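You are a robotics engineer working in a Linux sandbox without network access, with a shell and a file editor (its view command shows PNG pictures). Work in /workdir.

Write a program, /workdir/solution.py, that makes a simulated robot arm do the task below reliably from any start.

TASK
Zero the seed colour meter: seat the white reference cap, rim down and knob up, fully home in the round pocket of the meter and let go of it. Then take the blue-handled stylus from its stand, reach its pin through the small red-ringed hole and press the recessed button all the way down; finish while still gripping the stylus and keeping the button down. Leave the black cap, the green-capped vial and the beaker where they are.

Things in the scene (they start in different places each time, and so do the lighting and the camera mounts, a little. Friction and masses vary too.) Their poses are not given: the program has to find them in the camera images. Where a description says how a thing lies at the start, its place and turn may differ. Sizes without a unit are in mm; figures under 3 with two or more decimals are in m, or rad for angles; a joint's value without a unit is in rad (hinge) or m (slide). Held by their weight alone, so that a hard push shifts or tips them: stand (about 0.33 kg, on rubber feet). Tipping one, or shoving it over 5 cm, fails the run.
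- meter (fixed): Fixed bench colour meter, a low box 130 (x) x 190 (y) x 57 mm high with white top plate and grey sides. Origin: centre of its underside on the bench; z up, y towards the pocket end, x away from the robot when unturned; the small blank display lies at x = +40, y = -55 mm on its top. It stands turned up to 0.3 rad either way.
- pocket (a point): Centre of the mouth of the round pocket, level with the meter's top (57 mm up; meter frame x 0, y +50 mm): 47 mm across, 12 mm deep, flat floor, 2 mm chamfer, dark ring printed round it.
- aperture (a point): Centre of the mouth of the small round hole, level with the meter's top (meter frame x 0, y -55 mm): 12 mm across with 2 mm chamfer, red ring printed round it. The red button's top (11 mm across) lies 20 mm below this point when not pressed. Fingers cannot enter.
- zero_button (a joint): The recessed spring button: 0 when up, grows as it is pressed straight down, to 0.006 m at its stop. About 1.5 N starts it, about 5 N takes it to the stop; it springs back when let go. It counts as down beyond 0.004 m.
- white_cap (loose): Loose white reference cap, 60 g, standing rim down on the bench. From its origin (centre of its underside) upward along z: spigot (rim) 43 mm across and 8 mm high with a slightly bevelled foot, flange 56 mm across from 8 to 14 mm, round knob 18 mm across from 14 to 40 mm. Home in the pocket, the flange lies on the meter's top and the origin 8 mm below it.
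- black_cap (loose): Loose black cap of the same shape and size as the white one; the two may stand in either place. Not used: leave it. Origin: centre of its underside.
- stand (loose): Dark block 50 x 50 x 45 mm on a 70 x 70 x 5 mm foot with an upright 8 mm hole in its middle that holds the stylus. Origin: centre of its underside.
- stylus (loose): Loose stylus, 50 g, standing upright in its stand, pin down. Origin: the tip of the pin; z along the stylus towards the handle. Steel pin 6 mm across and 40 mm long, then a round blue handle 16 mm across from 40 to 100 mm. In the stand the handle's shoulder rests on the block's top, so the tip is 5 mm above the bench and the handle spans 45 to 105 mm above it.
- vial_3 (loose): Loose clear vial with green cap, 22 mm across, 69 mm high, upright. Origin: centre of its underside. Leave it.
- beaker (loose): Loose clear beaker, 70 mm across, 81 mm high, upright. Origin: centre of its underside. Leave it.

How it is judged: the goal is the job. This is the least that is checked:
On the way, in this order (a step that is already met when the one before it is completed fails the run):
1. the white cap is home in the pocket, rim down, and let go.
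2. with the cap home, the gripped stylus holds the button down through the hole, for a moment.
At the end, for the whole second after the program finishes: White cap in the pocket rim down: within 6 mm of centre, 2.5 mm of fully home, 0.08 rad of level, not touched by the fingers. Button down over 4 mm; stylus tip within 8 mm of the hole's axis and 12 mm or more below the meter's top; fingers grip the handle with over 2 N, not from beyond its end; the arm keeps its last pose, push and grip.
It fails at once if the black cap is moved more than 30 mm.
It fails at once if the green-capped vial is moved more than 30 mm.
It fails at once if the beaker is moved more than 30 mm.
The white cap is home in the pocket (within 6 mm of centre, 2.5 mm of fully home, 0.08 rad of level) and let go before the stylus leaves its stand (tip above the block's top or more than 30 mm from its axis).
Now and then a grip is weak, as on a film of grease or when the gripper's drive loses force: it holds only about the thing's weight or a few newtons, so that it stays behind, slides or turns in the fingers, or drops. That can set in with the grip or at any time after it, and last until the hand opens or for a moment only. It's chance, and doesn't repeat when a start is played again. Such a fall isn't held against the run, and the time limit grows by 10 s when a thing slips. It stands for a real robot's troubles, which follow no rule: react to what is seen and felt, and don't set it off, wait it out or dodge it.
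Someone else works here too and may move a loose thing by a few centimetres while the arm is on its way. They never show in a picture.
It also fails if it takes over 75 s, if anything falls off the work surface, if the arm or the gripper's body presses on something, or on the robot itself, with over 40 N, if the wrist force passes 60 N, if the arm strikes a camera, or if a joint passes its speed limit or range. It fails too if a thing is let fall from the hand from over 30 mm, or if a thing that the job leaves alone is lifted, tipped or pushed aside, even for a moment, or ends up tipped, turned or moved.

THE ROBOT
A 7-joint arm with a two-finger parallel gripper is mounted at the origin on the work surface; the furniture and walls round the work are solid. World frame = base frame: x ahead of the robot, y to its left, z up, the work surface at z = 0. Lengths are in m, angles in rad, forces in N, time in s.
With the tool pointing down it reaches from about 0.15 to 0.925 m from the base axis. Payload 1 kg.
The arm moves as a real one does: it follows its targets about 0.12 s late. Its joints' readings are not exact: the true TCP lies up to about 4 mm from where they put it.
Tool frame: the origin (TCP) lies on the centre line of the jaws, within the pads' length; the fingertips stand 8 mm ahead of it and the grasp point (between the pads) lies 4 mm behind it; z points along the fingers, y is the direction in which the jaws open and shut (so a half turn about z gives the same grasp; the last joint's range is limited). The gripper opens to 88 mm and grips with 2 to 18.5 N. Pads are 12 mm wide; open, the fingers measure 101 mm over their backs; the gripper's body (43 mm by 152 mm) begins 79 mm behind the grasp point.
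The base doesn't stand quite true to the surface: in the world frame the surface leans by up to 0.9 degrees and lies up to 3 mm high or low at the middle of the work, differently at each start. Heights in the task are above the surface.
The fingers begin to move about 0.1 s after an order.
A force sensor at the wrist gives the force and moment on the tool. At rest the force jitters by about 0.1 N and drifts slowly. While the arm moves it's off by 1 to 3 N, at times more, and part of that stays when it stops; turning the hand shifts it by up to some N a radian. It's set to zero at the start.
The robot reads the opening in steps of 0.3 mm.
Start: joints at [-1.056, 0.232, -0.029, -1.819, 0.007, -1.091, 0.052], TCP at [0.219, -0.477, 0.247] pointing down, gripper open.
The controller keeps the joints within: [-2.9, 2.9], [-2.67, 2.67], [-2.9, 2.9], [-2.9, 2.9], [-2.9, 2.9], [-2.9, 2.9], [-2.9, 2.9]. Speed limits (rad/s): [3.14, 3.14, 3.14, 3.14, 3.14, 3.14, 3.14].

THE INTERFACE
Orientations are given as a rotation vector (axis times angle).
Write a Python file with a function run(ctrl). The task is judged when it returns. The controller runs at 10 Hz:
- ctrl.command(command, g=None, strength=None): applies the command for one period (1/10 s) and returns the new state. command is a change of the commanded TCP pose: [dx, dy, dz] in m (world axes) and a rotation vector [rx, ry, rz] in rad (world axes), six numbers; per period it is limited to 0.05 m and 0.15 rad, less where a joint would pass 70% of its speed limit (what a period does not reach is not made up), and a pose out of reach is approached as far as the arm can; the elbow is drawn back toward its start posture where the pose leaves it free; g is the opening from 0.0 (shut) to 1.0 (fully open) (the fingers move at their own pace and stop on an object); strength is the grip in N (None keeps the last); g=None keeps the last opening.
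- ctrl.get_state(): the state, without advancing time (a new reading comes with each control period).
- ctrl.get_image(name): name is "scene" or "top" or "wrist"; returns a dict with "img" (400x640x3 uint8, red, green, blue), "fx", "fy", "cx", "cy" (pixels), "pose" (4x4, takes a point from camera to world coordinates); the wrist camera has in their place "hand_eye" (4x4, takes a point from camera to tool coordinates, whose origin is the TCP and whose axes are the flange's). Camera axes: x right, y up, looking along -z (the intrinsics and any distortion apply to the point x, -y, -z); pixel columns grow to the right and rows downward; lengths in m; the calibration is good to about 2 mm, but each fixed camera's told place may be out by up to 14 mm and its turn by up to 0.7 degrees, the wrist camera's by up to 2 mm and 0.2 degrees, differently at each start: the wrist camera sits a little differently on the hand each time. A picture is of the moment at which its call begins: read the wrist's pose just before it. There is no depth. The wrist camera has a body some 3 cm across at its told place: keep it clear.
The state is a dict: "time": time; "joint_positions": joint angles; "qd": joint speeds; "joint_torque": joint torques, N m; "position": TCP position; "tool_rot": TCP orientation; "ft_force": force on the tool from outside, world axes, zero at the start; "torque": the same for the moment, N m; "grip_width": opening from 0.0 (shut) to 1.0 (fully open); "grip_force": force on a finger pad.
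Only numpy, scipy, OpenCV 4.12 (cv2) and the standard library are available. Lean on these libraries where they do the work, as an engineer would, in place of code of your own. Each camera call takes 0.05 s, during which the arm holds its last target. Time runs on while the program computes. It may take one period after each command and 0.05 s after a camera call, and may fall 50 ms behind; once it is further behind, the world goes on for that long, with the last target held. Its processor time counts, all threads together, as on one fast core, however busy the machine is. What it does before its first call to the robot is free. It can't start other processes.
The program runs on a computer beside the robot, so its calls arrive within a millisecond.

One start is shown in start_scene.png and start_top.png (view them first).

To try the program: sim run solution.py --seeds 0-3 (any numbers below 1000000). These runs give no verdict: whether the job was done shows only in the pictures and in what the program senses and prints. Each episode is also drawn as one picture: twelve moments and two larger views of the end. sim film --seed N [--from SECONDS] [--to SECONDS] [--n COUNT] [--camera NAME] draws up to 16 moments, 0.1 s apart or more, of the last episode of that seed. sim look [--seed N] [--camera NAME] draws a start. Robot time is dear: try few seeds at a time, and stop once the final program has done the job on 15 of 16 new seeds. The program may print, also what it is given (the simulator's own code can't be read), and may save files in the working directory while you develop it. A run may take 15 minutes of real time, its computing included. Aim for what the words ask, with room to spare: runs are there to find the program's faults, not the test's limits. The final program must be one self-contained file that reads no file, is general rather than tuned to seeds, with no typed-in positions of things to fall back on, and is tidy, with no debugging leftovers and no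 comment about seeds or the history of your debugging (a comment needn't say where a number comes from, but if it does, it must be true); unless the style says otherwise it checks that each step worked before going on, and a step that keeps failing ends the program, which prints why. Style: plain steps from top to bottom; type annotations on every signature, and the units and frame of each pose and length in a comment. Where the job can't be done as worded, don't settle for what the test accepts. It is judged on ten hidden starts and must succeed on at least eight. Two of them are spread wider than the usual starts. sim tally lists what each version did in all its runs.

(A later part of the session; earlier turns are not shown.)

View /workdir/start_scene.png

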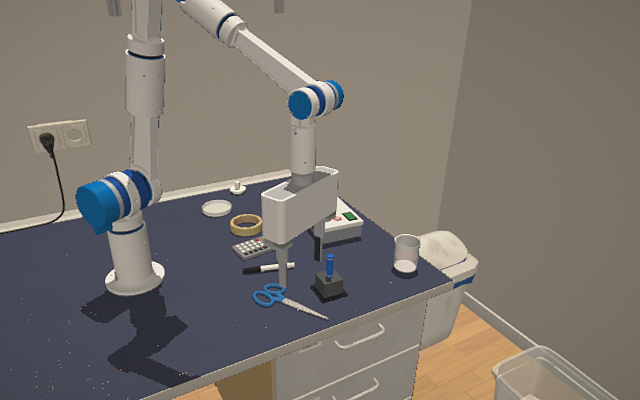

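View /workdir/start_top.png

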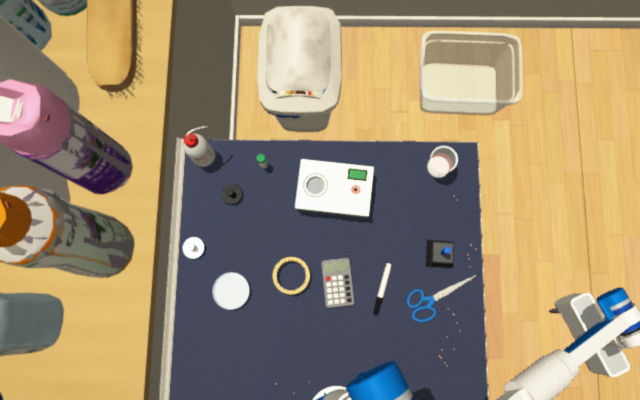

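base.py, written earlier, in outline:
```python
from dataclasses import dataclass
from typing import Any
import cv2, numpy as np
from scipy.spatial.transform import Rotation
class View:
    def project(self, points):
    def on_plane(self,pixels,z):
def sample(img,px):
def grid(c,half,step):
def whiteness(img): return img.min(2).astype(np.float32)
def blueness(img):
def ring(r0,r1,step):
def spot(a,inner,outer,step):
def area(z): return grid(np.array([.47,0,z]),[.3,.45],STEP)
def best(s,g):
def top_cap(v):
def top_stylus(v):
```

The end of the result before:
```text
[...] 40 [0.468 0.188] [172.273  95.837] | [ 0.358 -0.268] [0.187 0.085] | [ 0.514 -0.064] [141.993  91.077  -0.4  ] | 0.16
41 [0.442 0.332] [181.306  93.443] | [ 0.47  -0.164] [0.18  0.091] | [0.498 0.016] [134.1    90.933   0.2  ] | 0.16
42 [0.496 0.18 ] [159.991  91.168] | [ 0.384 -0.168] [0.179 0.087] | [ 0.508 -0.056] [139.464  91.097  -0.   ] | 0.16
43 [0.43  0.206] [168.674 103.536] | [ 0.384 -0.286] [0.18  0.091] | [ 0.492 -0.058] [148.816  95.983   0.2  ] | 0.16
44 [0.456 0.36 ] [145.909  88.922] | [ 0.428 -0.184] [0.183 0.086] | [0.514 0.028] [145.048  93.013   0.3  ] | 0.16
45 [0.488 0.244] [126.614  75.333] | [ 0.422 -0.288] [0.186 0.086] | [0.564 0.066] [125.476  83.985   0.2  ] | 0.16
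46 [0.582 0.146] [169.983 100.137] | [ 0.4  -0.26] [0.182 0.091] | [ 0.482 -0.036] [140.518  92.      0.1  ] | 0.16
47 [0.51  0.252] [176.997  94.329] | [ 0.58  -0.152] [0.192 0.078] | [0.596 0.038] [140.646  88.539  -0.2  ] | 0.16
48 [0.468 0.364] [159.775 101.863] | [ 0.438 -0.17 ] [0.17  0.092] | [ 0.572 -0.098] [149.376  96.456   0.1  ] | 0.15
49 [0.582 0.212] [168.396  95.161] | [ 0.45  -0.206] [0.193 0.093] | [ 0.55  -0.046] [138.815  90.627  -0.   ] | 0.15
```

```bash
cd /workdir; cat base.py > p1.py; cat >> p1.py <<'E'
import pickle,time
DOWN=Rotation.from_matrix([[0,-1,0],[-1,0,0],[0,0,-1]])
def run(ctrl):
    np.set_printoptions(precision=4,suppress=True)
    D={};L=[]
    def view(n):
        s=ctrl.get_state();im=ctrl.get_image(n)
        T=np.eye(4);T[:3,:3]=Rotation.from_rotvec(s['tool_rot']).as_matrix();T[:3,3]=s['position']
        return dict(img=im['img'],focal=np.array([im['fx'],im['fy']]),centre=np.array([im['cx'],im['cy']]),pose=T@im['hand_eye'] if n=='wrist' else im['pose']),s
    D['top']=view('top');v=View(**D['top'][0])
    cap,sty,met=top_cap(v)[0],top_stylus(v)[0],top_meter(v)[0]
    print(cap,sty,met)
    s=ctrl.get_state();P=[s['position'].copy(),Rotation.from_rotvec(s['tool_rot'])]
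    def go(name,p,g=None):
        p=np.array(p);d=p-P[0];r=(DOWN*P[1].inv()).as_rotvec()
        n=int(max(4,np.linalg.norm(d)/.025,np.linalg.norm(r)/.07))
        u=(1-np.cos(np.linspace(0,np.pi,n+1)))/2
        for k in np.diff(u): L.append(ctrl.command(np.r_[d*k,r*k],g))
        e=[]
        for k in range(5): L.append(ctrl.command(np.zeros(6)));e.append(np.linalg.norm(L[-1]['position']-p))
        P[:]=p,DOWN
        D[name]=view('wrist');s=L[-1]
        print(name,s['time'],s['position']-p,np.array(e),s['ft_force'],s['joint_positions'].round(2),s['grip_width'])
    go('s0',[sty[0],sty[1],.2],1)
    go('s1',[sty[0],sty[1],.135],.6)
    go('s2',[sty[0],sty[1]+.03,.135],.6)
    go('m0',[met[0],met[1]+.02,.2],1)
    go('m1',[met[0],met[1]+.05,.135],1)
    go('m2',[met[0],met[1]-.05,.135],.19)
    go('m3',[met[0],met[1]+.02,.135],0)
    go('c0',[cap[0],min(cap[1],.28),.2],.6)
    go('c1',[cap[0],min(cap[1],.28),.12],.6)
    go('c2',[cap[0],min(cap[1],.28),.07],.6)
    D['scene']=view('scene');D['top2']=view('top')
    pickle.dump((D,L),open(f'd/a_{int(cap[0]*1000)}_{int(cap[1]*1000)}.pkl','wb'))
E
sim run p1.py --seeds 20;sim run p1.py --seeds 45; sim run p1.py --seeds 16; ls d pics
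python3 -c "
import cv2,numpy as np,pickle,glob
for k,f in enumerate(sorted(glob.glob('d/a_*'))):
  D,L=pickle.load(open(f,'rb'))
  I=[v[0]['img'][...,::-1] for n,v in D.items() if n!='top']
  cv2.imwrite(f'm{k}.png',np.vstack([np.hstack(I[k:k+3]) for k in range(0,12,3)]))"
```

View /workdir/m0.png

View /workdir/m1.png

```text
seed 20: ran (13.07 s, 0.12 s of it while the program computed)
  peaks (forces smoothed over 0.04 s; joint_speed as a share of its limit): {'wrist_N': 0.9, 'joint_speed': 0.48}; upsets: ['white_cap was moved 26 mm at 8.6 s']
  printed:
    [0.46  0.266 0.014] [ 0.408 -0.294  0.09 ] [ 0.522 -0.064  0.057]
    s0 1.675 [-0.0003 -0.0006  0.0005] [0.0034 0.001  0.0007 0.0008 0.0008] [0.1558 0.1843 0.0667] [-0.6   0.23  0.05 -1.94 -0.01 -0.98  1.02] 1.0014185201997277
    s1 2.625 [ 0.0004 -0.0006  0.001 ] [0.0033 0.0011 0.0013 0.0013 0.0012] [0.2124 0.093  0.153 ] [-0.58  0.32  0.02 -1.99 -0.01 -0.83  1.02] 0.6008511121198366
    s2 3.575 [-0.0002 -0.0004  0.0005] [0.0012 0.0006 0.0006 0.0007 0.0007] [ 0.5242 -0.1556  0.1311] [-0.52  0.29  0.01 -2.03 -0.   -0.82  1.06] 0.6008511121198366
    m0 5.125 [-0.0001 -0.0008  0.0003] [0.0027 0.0004 0.0005 0.0008 0.0008] [0.5021 0.0801 0.1984] [-0.1   0.26  0.09 -1.89 -0.03 -0.99  1.57] 1.0014185201997277
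    m1 6.075 [-0.     -0.0007  0.0006] [0.0036 0.001  0.0012 0.0012 0.0009] [ 0.3731 -0.0263 -0.0444] [-0.02  0.34  0.06 -1.96 -0.03 -0.84  1.63] 1.0014185201997277
    m2 7.025 [ 0.     -0.0004  0.0004] [0.0046 0.0006 0.0005 0.0004 0.0006] [0.2672 0.087  0.1986] [-0.17  0.37  0.01 -1.92 -0.01 -0.85  1.42] 0.18894689060372222
    m3 7.975 [ 0.0002 -0.0005  0.0003] [0.0043 0.0009 0.0005 0.0005 0.0006] [ 0.4809 -0.0049  0.0127] [-0.04  0.35  0.02 -1.95 -0.01 -0.85  1.55] 0.003778937812074444
    c0 9.725 [ 0.0001 -0.0009  0.0003] [0.0026 0.0009 0.0008 0.001  0.0009] [ 0.5694 -0.0017  0.0042] [ 0.49  0.27  0.11 -1.88 -0.03 -0.99  2.19] 0.6008511121198366
    c1 10.675 [ 0.0002 -0.0004  0.0009] [0.004  0.0011 0.0012 0.0011 0.001 ] [ 0.2855 -0.0593  0.0352] [ 0.53  0.38  0.06 -1.95 -0.03 -0.82  2.18] 0.6008511121198366
    c2 11.625 [-0.0003 -0.0007  0.0005] [0.0023 0.0007 0.0007 0.0007 0.0009] [0.5745 0.1511 0.147 ] [ 0.55  0.45  0.04 -1.98 -0.03 -0.71  2.18] 0.6008511121198366
seed 20 drawn, picture: /workdir/pics/film_2_20.png
1 run
seed 45: ran (13.28 s, 0.13 s of it while the program computed)
  peaks (forces smoothed over 0.04 s; joint_speed as a share of its limit): {'wrist_N': 0.94, 'joint_speed': 0.41}
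  printed:
    [0.546 0.224 0.014] [ 0.478 -0.32   0.09 ] [0.622 0.042 0.057]
    s0 1.8833 [-0.0002 -0.0007  0.0005] [0.0025 0.0009 0.0008 0.0009 0.0009] [ 0.2047 -0.1004  0.1025] [-0.58  0.35  0.05 -1.77 -0.02 -1.02  1.05] 1.0014185201997277
    s1 2.8333 [ 0.0005 -0.0007  0.0009] [0.0031 0.001  0.0013 0.0013 0.0013] [-0.0632 -0.2263 -0.0922] [-0.56  0.43  0.03 -1.82 -0.02 -0.89  1.05] 0.6008511121198366
    s2 3.7833 [-0.0001 -0.0006  0.0005] [0.0012 0.0006 0.0007 0.0008 0.0008] [ 0.179  -0.297  -0.0526] [-0.51  0.4   0.02 -1.86 -0.01 -0.87  1.09] 0.6008511121198366
    m0 5.8333 [ 0.0001 -0.0008  0.0004] [0.0017 0.0006 0.0006 0.0009 0.0009] [-0.0858 -0.2309 -0.0736] [ 0.07  0.43  0.11 -1.65 -0.05 -1.07  1.76] 1.0014185201997277
    m1 6.7833 [ 0.0001 -0.0008  0.0008] [0.0032 0.0008 0.0011 0.0012 0.0012] [-0.0997 -0.0837  0.1783] [ 0.14  0.5   0.08 -1.7  -0.05 -0.94  1.81] 1.0014185201997277
    m2 7.7333 [ 0.0002 -0.0004  0.0003] [0.0038 0.0006 0.0005 0.0004 0.0005] [ 0.1451 -0.131  -0.2303] [ 0.    0.5   0.05 -1.71 -0.03 -0.94  1.63] 0.18894689060372222
    m3 8.6833 [ 0.0002 -0.0006  0.0004] [0.004  0.0011 0.0006 0.0005 0.0008] [ 0.0576 -0.398  -0.1296] [ 0.11  0.5   0.05 -1.7  -0.03 -0.94  1.75] 0.003778937812074444
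    c0 9.9333 [ 0.0003 -0.0011  0.0004] [0.0036 0.0007 0.0004 0.001  0.0012] [ 0.1992 -0.2356  0.0839] [ 0.39  0.37  0.06 -1.73 -0.03 -1.04  2.04] 0.6008511121198366
    c1 10.8833 [ 0.0007 -0.0003  0.0013] [0.0045 0.0015 0.0017 0.0017 0.0015] [ 0.2388 -0.3746  0.0895] [ 0.41  0.47  0.04 -1.8  -0.03 -0.87  2.03] 0.6008511121198366
    c2 11.8333 [-0.0001 -0.0007  0.0002] [0.0021 0.0008 0.0007 0.0007 0.0007] [-0.1033 -0.2801  0.0959] [ 0.42  0.54  0.03 -1.83 -0.02 -0.78  2.03] 0.6008511121198366
seed 45 drawn, picture: /workdir/pics/film_3_45.png
1 run
seed 16: ran (13.17 s, 0.12 s of it while the program computed)
  peaks (forces smoothed over 0.04 s; joint_speed as a share of its limit): {'wrist_N': 0.9, 'joint_speed': 0.45}; upsets: ['white_cap was moved 20 mm at 8.9 s']
  printed:
    [0.44  0.368 0.014] [ 0.434 -0.292  0.09 ] [ 0.516 -0.126  0.057]
    s0 1.7667 [-0.0003 -0.0003  0.0002] [0.0027 0.0011 0.0006 0.0006 0.0005] [-0.3698 -0.0696 -0.0204] [-0.58  0.26  0.05 -1.89 -0.02 -0.99  1.05] 1.0014185201997277
    s1 2.7167 [ 0.0002 -0.0002  0.0006] [0.0029 0.0006 0.0008 0.0007 0.0007] [-0.228   0.1492  0.1458] [-0.56  0.35  0.03 -1.95 -0.01 -0.84  1.05] 0.6008511121198366
    s2 3.6667 [-0.0005 -0.      0.0001] [0.0008 0.0002 0.0001 0.0004 0.0005] [-0.3384 -0.0518 -0.1687] [-0.49  0.32  0.01 -1.99 -0.01 -0.83  1.1 ] 0.6008511121198366
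    m0 4.9167 [-0.0003 -0.0005  0.0006] [0.0037 0.0007 0.0005 0.0006 0.0008] [-0.5162  0.0053 -0.1871] [-0.2   0.27  0.07 -1.88 -0.02 -0.99  1.45] 1.0014185201997277
    m1 5.8667 [-0.     -0.0003  0.0004] [0.0032 0.0006 0.0008 0.0008 0.0005] [-0.3545 -0.0274 -0.2642] [-0.13  0.34  0.05 -1.96 -0.02 -0.84  1.5 ] 1.0014185201997277
    m2 6.8167 [-0.0002  0.      0.0001] [0.005  0.0012 0.001  0.0007 0.0002] [-0.2632  0.0443 -0.0323] [-0.28  0.39  0.   -1.89 -0.   -0.86  1.3 ] 0.18894689060372222
    m3 7.7667 [ 0.0001 -0.     -0.0001] [0.0039 0.0006 0.0004 0.0004 0.0001] [-0.2346 -0.1511 -0.0138] [-0.15  0.36  0.01 -1.94 -0.   -0.85  1.43] 0.003778937812074444
    c0 9.8167 [-0.0001 -0.0004 -0.    ] [0.0015 0.0009 0.0006 0.0005 0.0004] [-0.2425 -0.1442  0.0481] [ 0.52  0.25  0.13 -1.91 -0.04 -0.99  2.23] 0.6008511121198366
    c1 10.7667 [-0.0002 -0.0001  0.0004] [0.0037 0.0006 0.0007 0.0007 0.0005] [-0.2169 -0.012  -0.0005] [ 0.56  0.36  0.08 -1.97 -0.04 -0.81  2.23] 0.6008511121198366
    c2 11.7167 [-0.0005 -0.0003  0.0001] [0.0019 0.0002 0.0002 0.0004 0.0006] [-0.3495  0.0168  0.0936] [ 0.59  0.44  0.04 -2.   -0.03 -0.7   2.22] 0.6008511121198366
seed 16 drawn, picture: /workdir/pics/film_4_16.png
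1 run
d:
a_440_368.pkl
a_460_266.pkl
a_546_224.pkl

pics:
film_2_20.png
film_3_45.png
film_4_16.png
look_1.png
look_2.png
look_3.png
look_4.png
look_5.png
look_6.png
look_7.png
```

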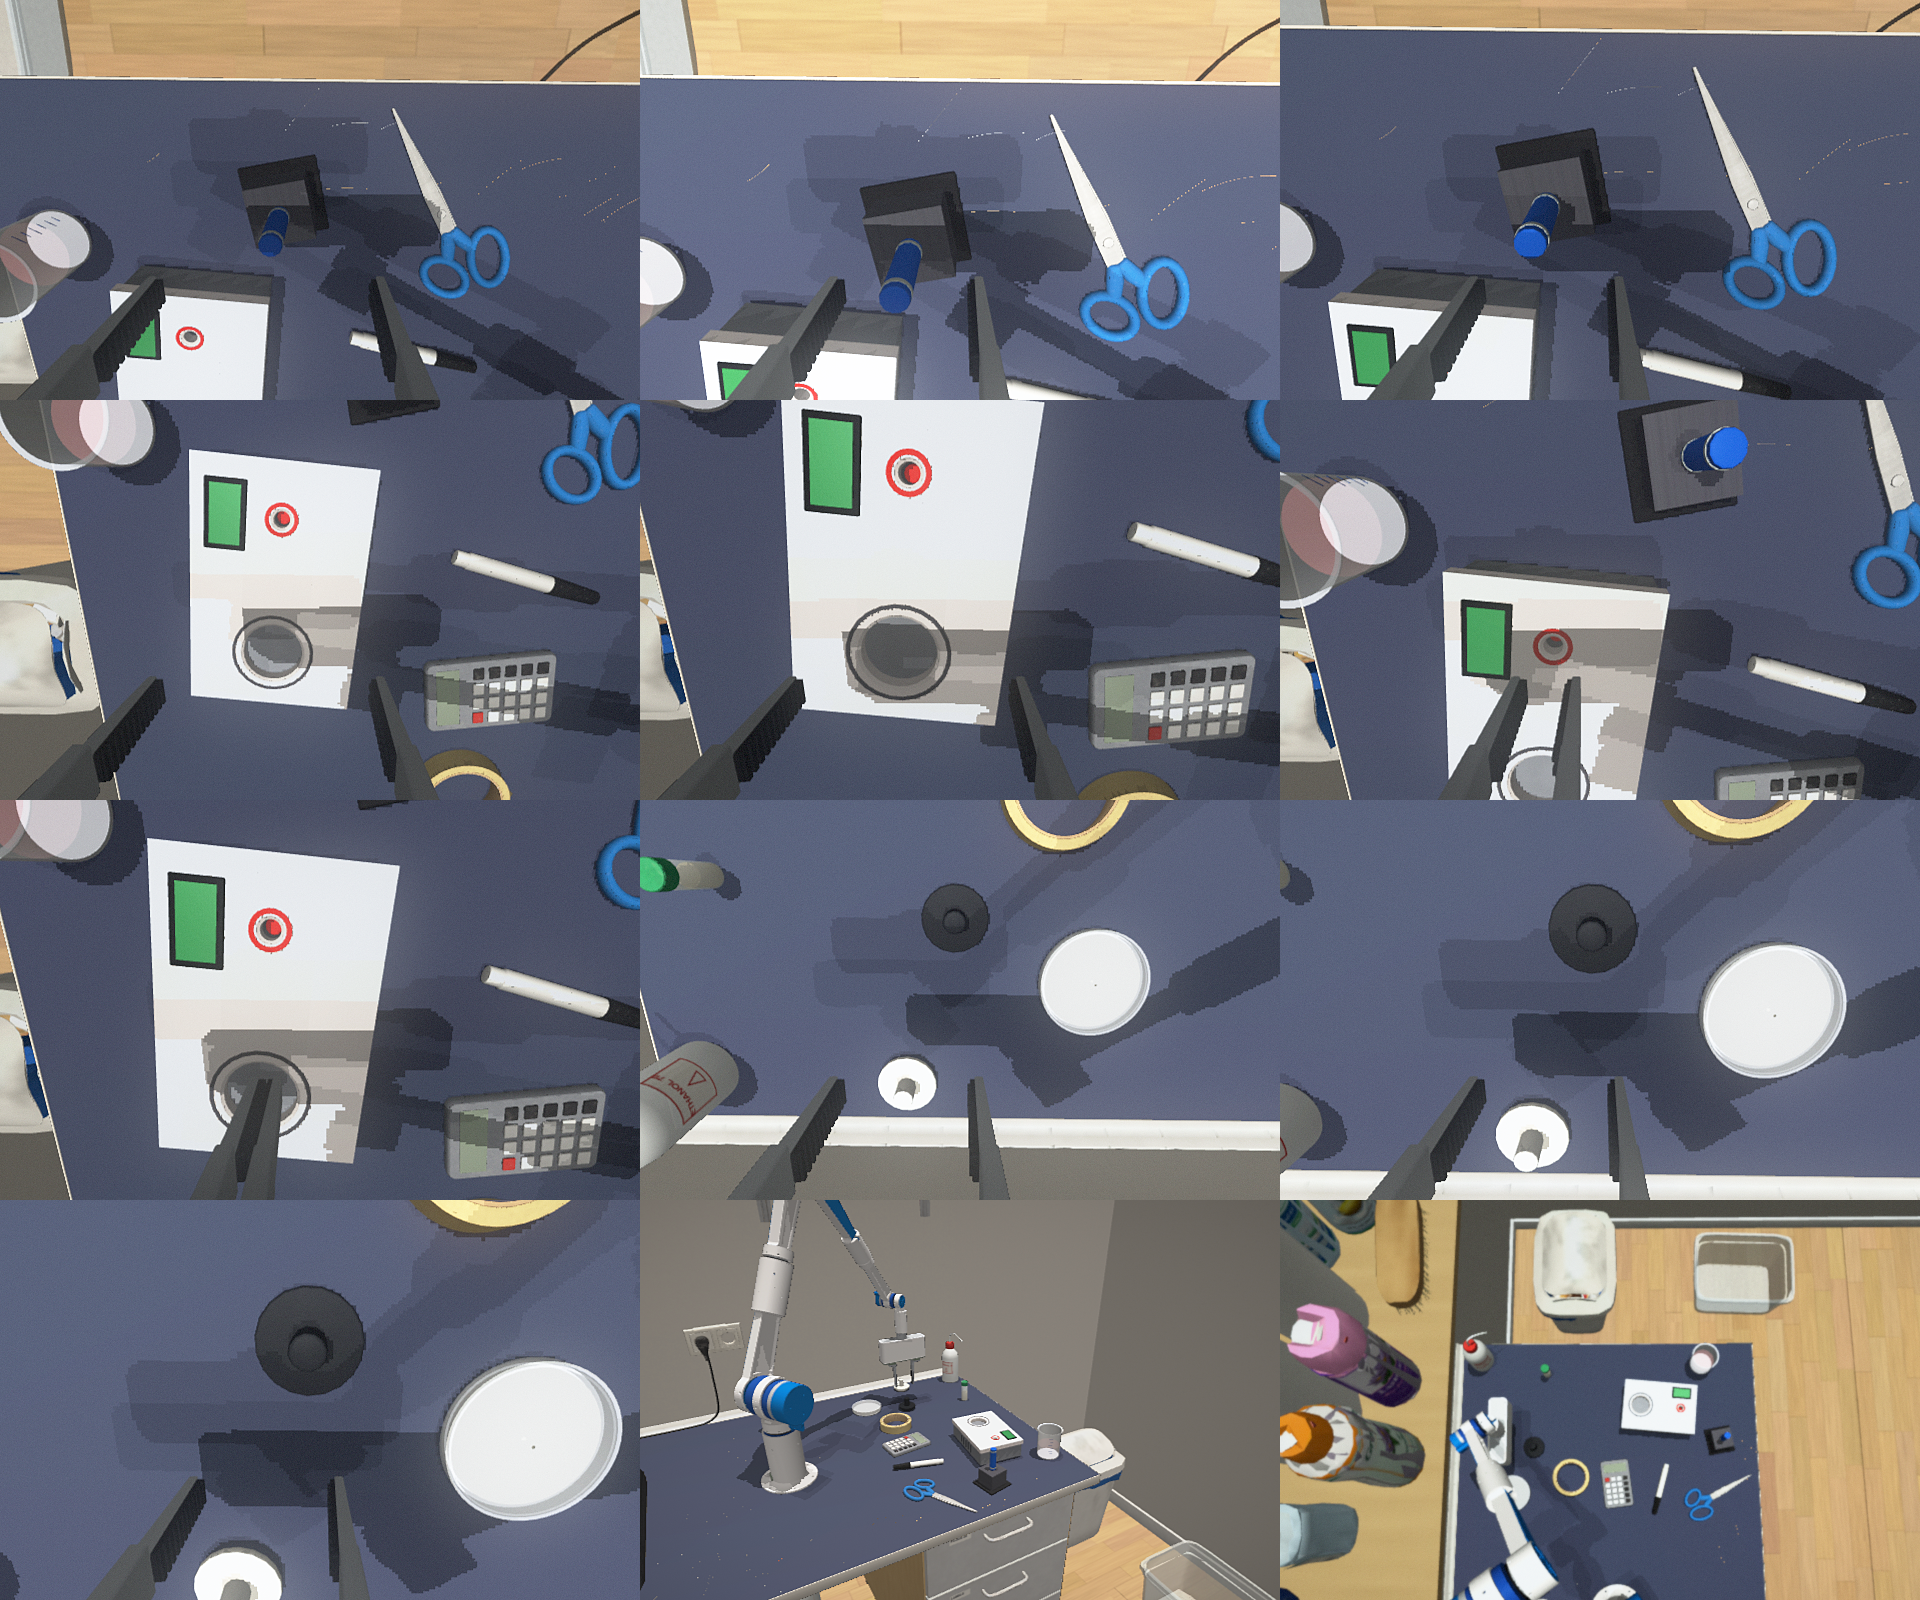

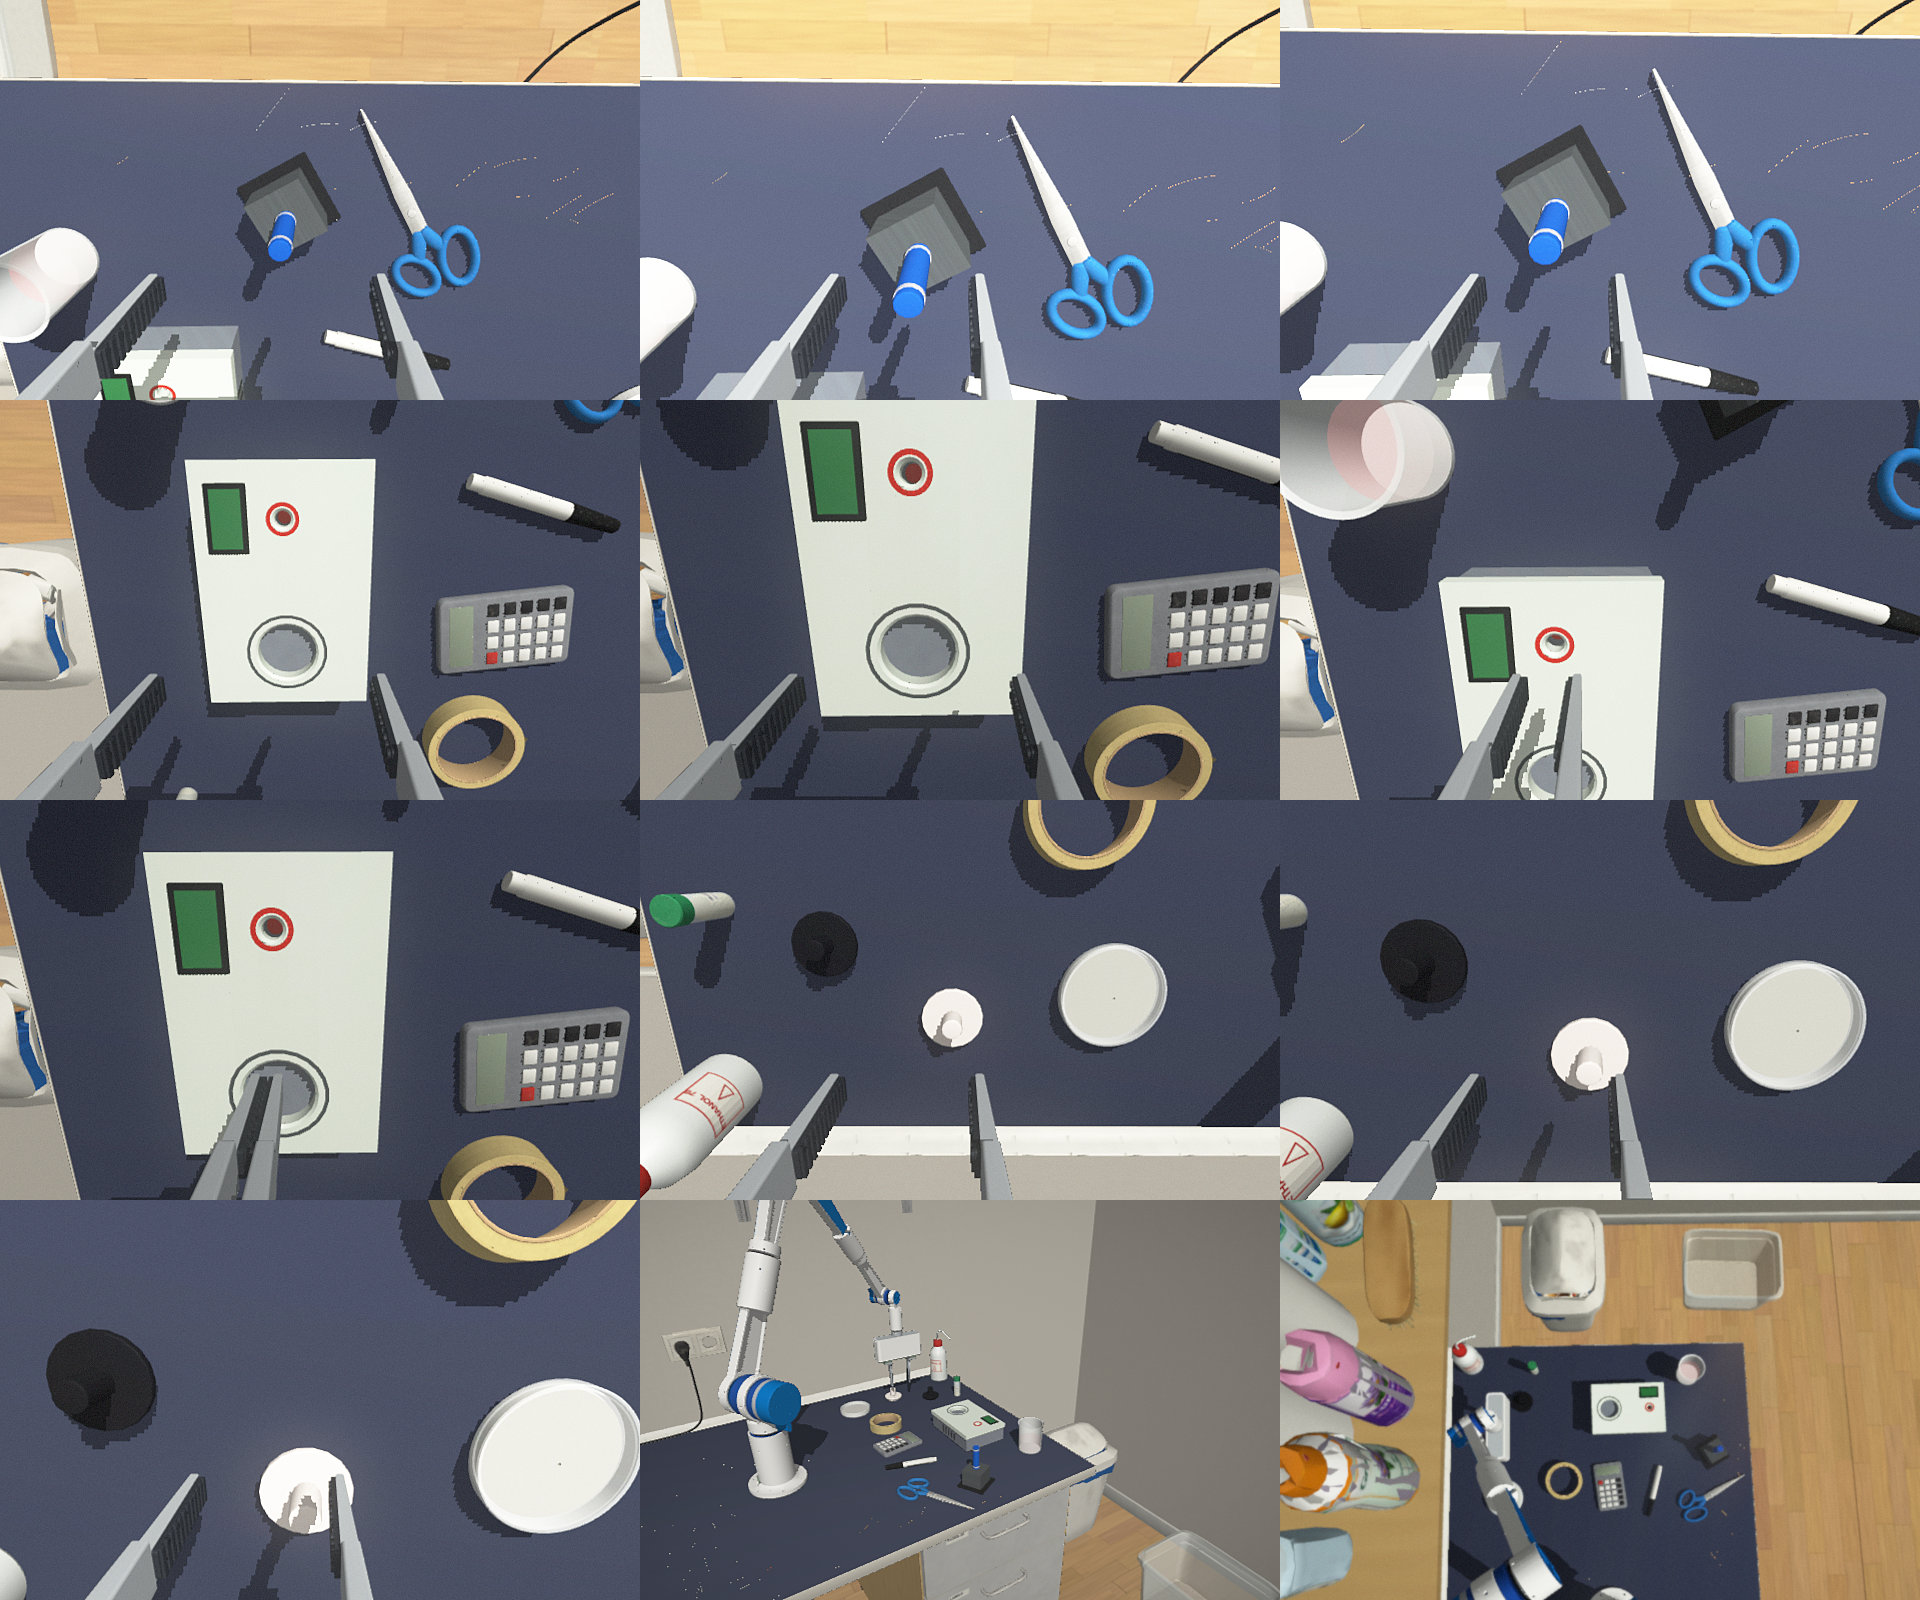

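```bash
cd /workdir; cat > t2.py <<'E'
from base import *
import pickle,glob,time
np.set_printoptions(precision=1,suppress=True,linewidth=200)
def redness(img):
    f=img.astype(np.float32); return (f[...,0]-f[...,1])/(f[...,0]+f[...,1]+40)
def logi(img): return np.log(img.min(2).astype(np.float32)+20)
# radius, height, part, sign
CAP=[(.028,.014,0,0),(.028,.008,1,0),(.009,.040,0,0)]
def fit(v,ch,model,guess,reach,zreach):
    ch=cv2.GaussianBlur(ch,(0,0),.7)
    c=np.array(guess,float)
    for step,n in ((.001,None),(.0004,4),(.00015,4)):
        eye=v.pose[:3,3]-c; P=[];N=[];S=[]
        for r,h,part,sg in model:
            a=np.linspace(0,2*np.pi,max(40,int(r*3000)),endpoint=False);o=np.stack([np.cos(a),np.sin(a),0*a],1)
            o=o[part*(o@eye-r)>=0]
            P.append(o*r+[0,0,h]);N.append(o);S+=[sg]*len(o)
        P,N,S=np.vstack(P),np.vstack(N),np.array(S)
        xy=grid(np.zeros(3),[reach if n is None else n*step]*2,step).reshape(-1,3)
        zs=np.linspace(-1,1,7 if zreach else 1)*(zreach*step/.001) if zreach else np.zeros(1)
        C=(c+xy[:,None]+zs[:,None]*eye/eye[2]).reshape(-1,3)
        w=max(step,.0005)
        d=sample(ch,v.project(C[:,None]+P-w*N))-sample(ch,v.project(C[:,None]+P+w*N))
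        d=np.where(S==0,np.abs(d),np.maximum(d*S,0))
        s=np.sqrt(d).mean(1);c=C[s.argmax()]
    return c,s.max()
if __name__=='__main__':
  for f in sorted(glob.glob('d/a_*')):
    D,L=pickle.load(open(f,'rb'));V={k:View(**x[0]) for k,x in D.items()}
    cap,sty,met=top_cap(V['top'])[0],top_stylus(V['top'])[0],top_meter(V['top'])
    R=Rotation.from_euler('z',met[3]);pk=met[0]+R.apply([0,.05,0]);ap=met[0]+R.apply([0,-.055,0])
    print(f,cap*1e3,sty*1e3,pk*1e3,ap*1e3)
    for k in ('m0','m1','m2','m3'):
        v=V[k];a,sa=fit(v,redness(v.img),[(.012,0,0,1),(.009,0,0,-1)],ap,.025,0)
        p,sp=fit(v,logi(v.img),[(.031,0,0,-1),(.029,0,0,1)],pk+a-ap,.012,0)
        e=v.pose[:3,3];q=.105/np.linalg.norm(a-p)
        print(k,(e+(a-e)*q)*1e3,(e+(p-e)*q)*1e3,round(sa,2),round(sp,2))
        if k=='m1':
            an=np.linspace(0,6.28,90);o=np.stack([np.cos(an),np.sin(an),0*an],1)
            for c,ch,rr in ((a,redness(v.img)*10,np.arange(7,14,.5)),(p,logi(v.img),np.arange(26,34,.5))):
                print('   ',rr[0],sample(ch,v.project(e+(c-e)*q+rr[:,None,None]*1e-3*o)).mean(1))
    for k in ('c0','c1','c2'):
        v=V[k];g=grid(cap,[.1,.1],STEP);c,s,s2=best(spot(sample(whiteness(v.img),v.project(g)),(.012,.025),(.031,.037),STEP),g)
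        t=time.time();c,sc=fit(v,logi(v.img),CAP,c-[0,0,.014],.005,.009);print(k,c*1e3,round(sc,2),int(s),int(s2),round(time.time()-t,3))
    for k in ('s0','s1','s2'):
        v=V[k];c,sc=fit(v,blueness(v.img).clip(.3,.6),[(.008,.1,-1,1),(.008,.04,1,1)],[*sty[:2],.005],.025,.009);print(k,c*1e3,round(sc,2))
  D,L=pickle.load(open('d/a_460_266.pkl','rb'));v=View(**D['c0'][0]);print(v.on_plane([[280,327],[280,355]],0)*1e3,v.on_plane([[280,355]],0.02)*1e3,v.on_plane([[85,290]],0.0)*1e3)
  I=[]
  for f in sorted(glob.glob('d/a_*')):
    D,L=pickle.load(open(f,'rb'))
    I.append(np.hstack([cv2.resize(D[k][0]['img'][y:y+120,x:x+120,::-1],None,fx=4,fy=4,interpolation=0) for k,x,y in (('s1',210,210),('s2',210,170),('c2',230,230))]))
  cv2.imwrite('m.png',np.vstack(I))
E
python3 t2.py
```

View /workdir/m.png

```text
d/a_440_368.pkl [440. 368.  14.] [ 434. -292.   90.] [521.  -76.2  57. ] [ 510.5 -180.7   57. ]
m0 [ 519.6 -163.9   67.7] [529.4 -59.4  67.7] 0.5 0.27
m1 [ 519.8 -163.8   60.3] [532.3 -59.6  60.3] 0.54 0.26
    7.0 [ 0.1  0.1 -0.  -0.2  0.9  3.9  4.8  4.6  4.7  4.9  3.   0.3 -0.2 -0.1]
    26.0 [5.1 5.1 5.1 5.1 5.1 4.9 4.9 4.8 4.8 4.9 4.9 4.9 4.9 4.9 5.  5. ]
m2 [ 521.7 -162.1   58.7] [531.9 -57.6  58.7] 0.4 0.22
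m3 [ 520.3 -163.5   60.2] [532.7 -59.3  60.2] 0.53 0.25
c0 [468.4 383.8   0. ] 0.49 136 25 0.041
c1 [469.1 384.5  -1.1] 0.51 98 12 0.041
c2 [470. 386.  -3.] 0.31 80 9 0.039
s0 [ 446.3 -263.6   -8.9] 0.28
s1 [ 446.7 -262.2   -5.9] 0.3
s2 [ 446.6 -265.2   -6.8] 0.39
d/a_460_266.pkl [460. 266.  14.] [ 408. -294.   90.] [522. -14.  57.] [ 522. -119.   57.]
m0 [ 525.8 -102.    59.2] [524.    3.   59.2] 0.53 0.31
m1 [ 525.1 -102.6   59.1] [523.4   2.4  59.1] 0.57 0.32
    7.0 [-0.1 -0.1 -0.2 -0.2  0.9  4.   4.8  4.6  4.6  4.8  2.4  0.1 -0.2 -0.1]
    26.0 [5.4 5.4 5.5 5.4 5.4 5.3 5.2 5.1 5.  5.  5.  5.  5.  5.1 5.2 5.3]
m2 [ 527.  -100.9   57. ] [525.6   4.1  57. ] 0.55 0.27
m3 [ 525.7 -102.4   59.1] [523.9   2.6  59.1] 0.57 0.34
c0 [444.2 302.2  -3. ] 0.57 152 7 0.032
c1 [444.5 302.3  -3.8] 0.55 135 11 0.032
c2 [444.5 302.3  -3.4] 0.52 99 0 0.032
s0 [ 412.1 -268.8    3.3] 0.27
s1 [ 411.9 -269.5    5.3] 0.32
s2 [ 411.4 -270.3    5.5] 0.3
d/a_546_224.pkl [546. 224.  14.] [ 478. -320.   90.] [612.1  91.   57. ] [632.9 -11.9  57. ]
m0 [619.1   3.8  56.3] [601.2 107.2  56.3] 0.64 0.33
m1 [618.8   3.1  56.7] [601.  106.6  56.7] 0.71 0.33
    7.0 [ 0.1  0.1  0.  -0.1  1.1  5.5  7.4  7.   7.2  7.3  3.5  0.3 -0.   0.1]
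    26.0 [5.4 5.4 5.4 5.4 5.4 5.4 5.2 5.1 5.  5.  4.9 5.  5.  5.  5.1 5.2]
m2 [620.3   3.2  58.9] [600.6 106.4  58.9] 0.66 0.29
m3 [618.8   2.7  62. ] [599.  105.9  62. ] 0.69 0.33
c0 [531.3 241.1  -1.2] 0.61 126 35 0.032
c1 [531.6 241.1  -1.2] 0.64 127 31 0.032
c2 [531.8 240.9  -0.9] 0.62 118 27 0.032
s0 [ 465.4 -292.8   -8.9] 0.3
s1 [ 465.6 -290.3   -8.9] 0.37
s2 [ 465.1 -293.6   -8.9] 0.41
[[479.1 427.2   0. ]
 [480.4 462.7   0. ]] [[477.8 446.1  20. ]] [[674.8 382.9   0. ]]
```

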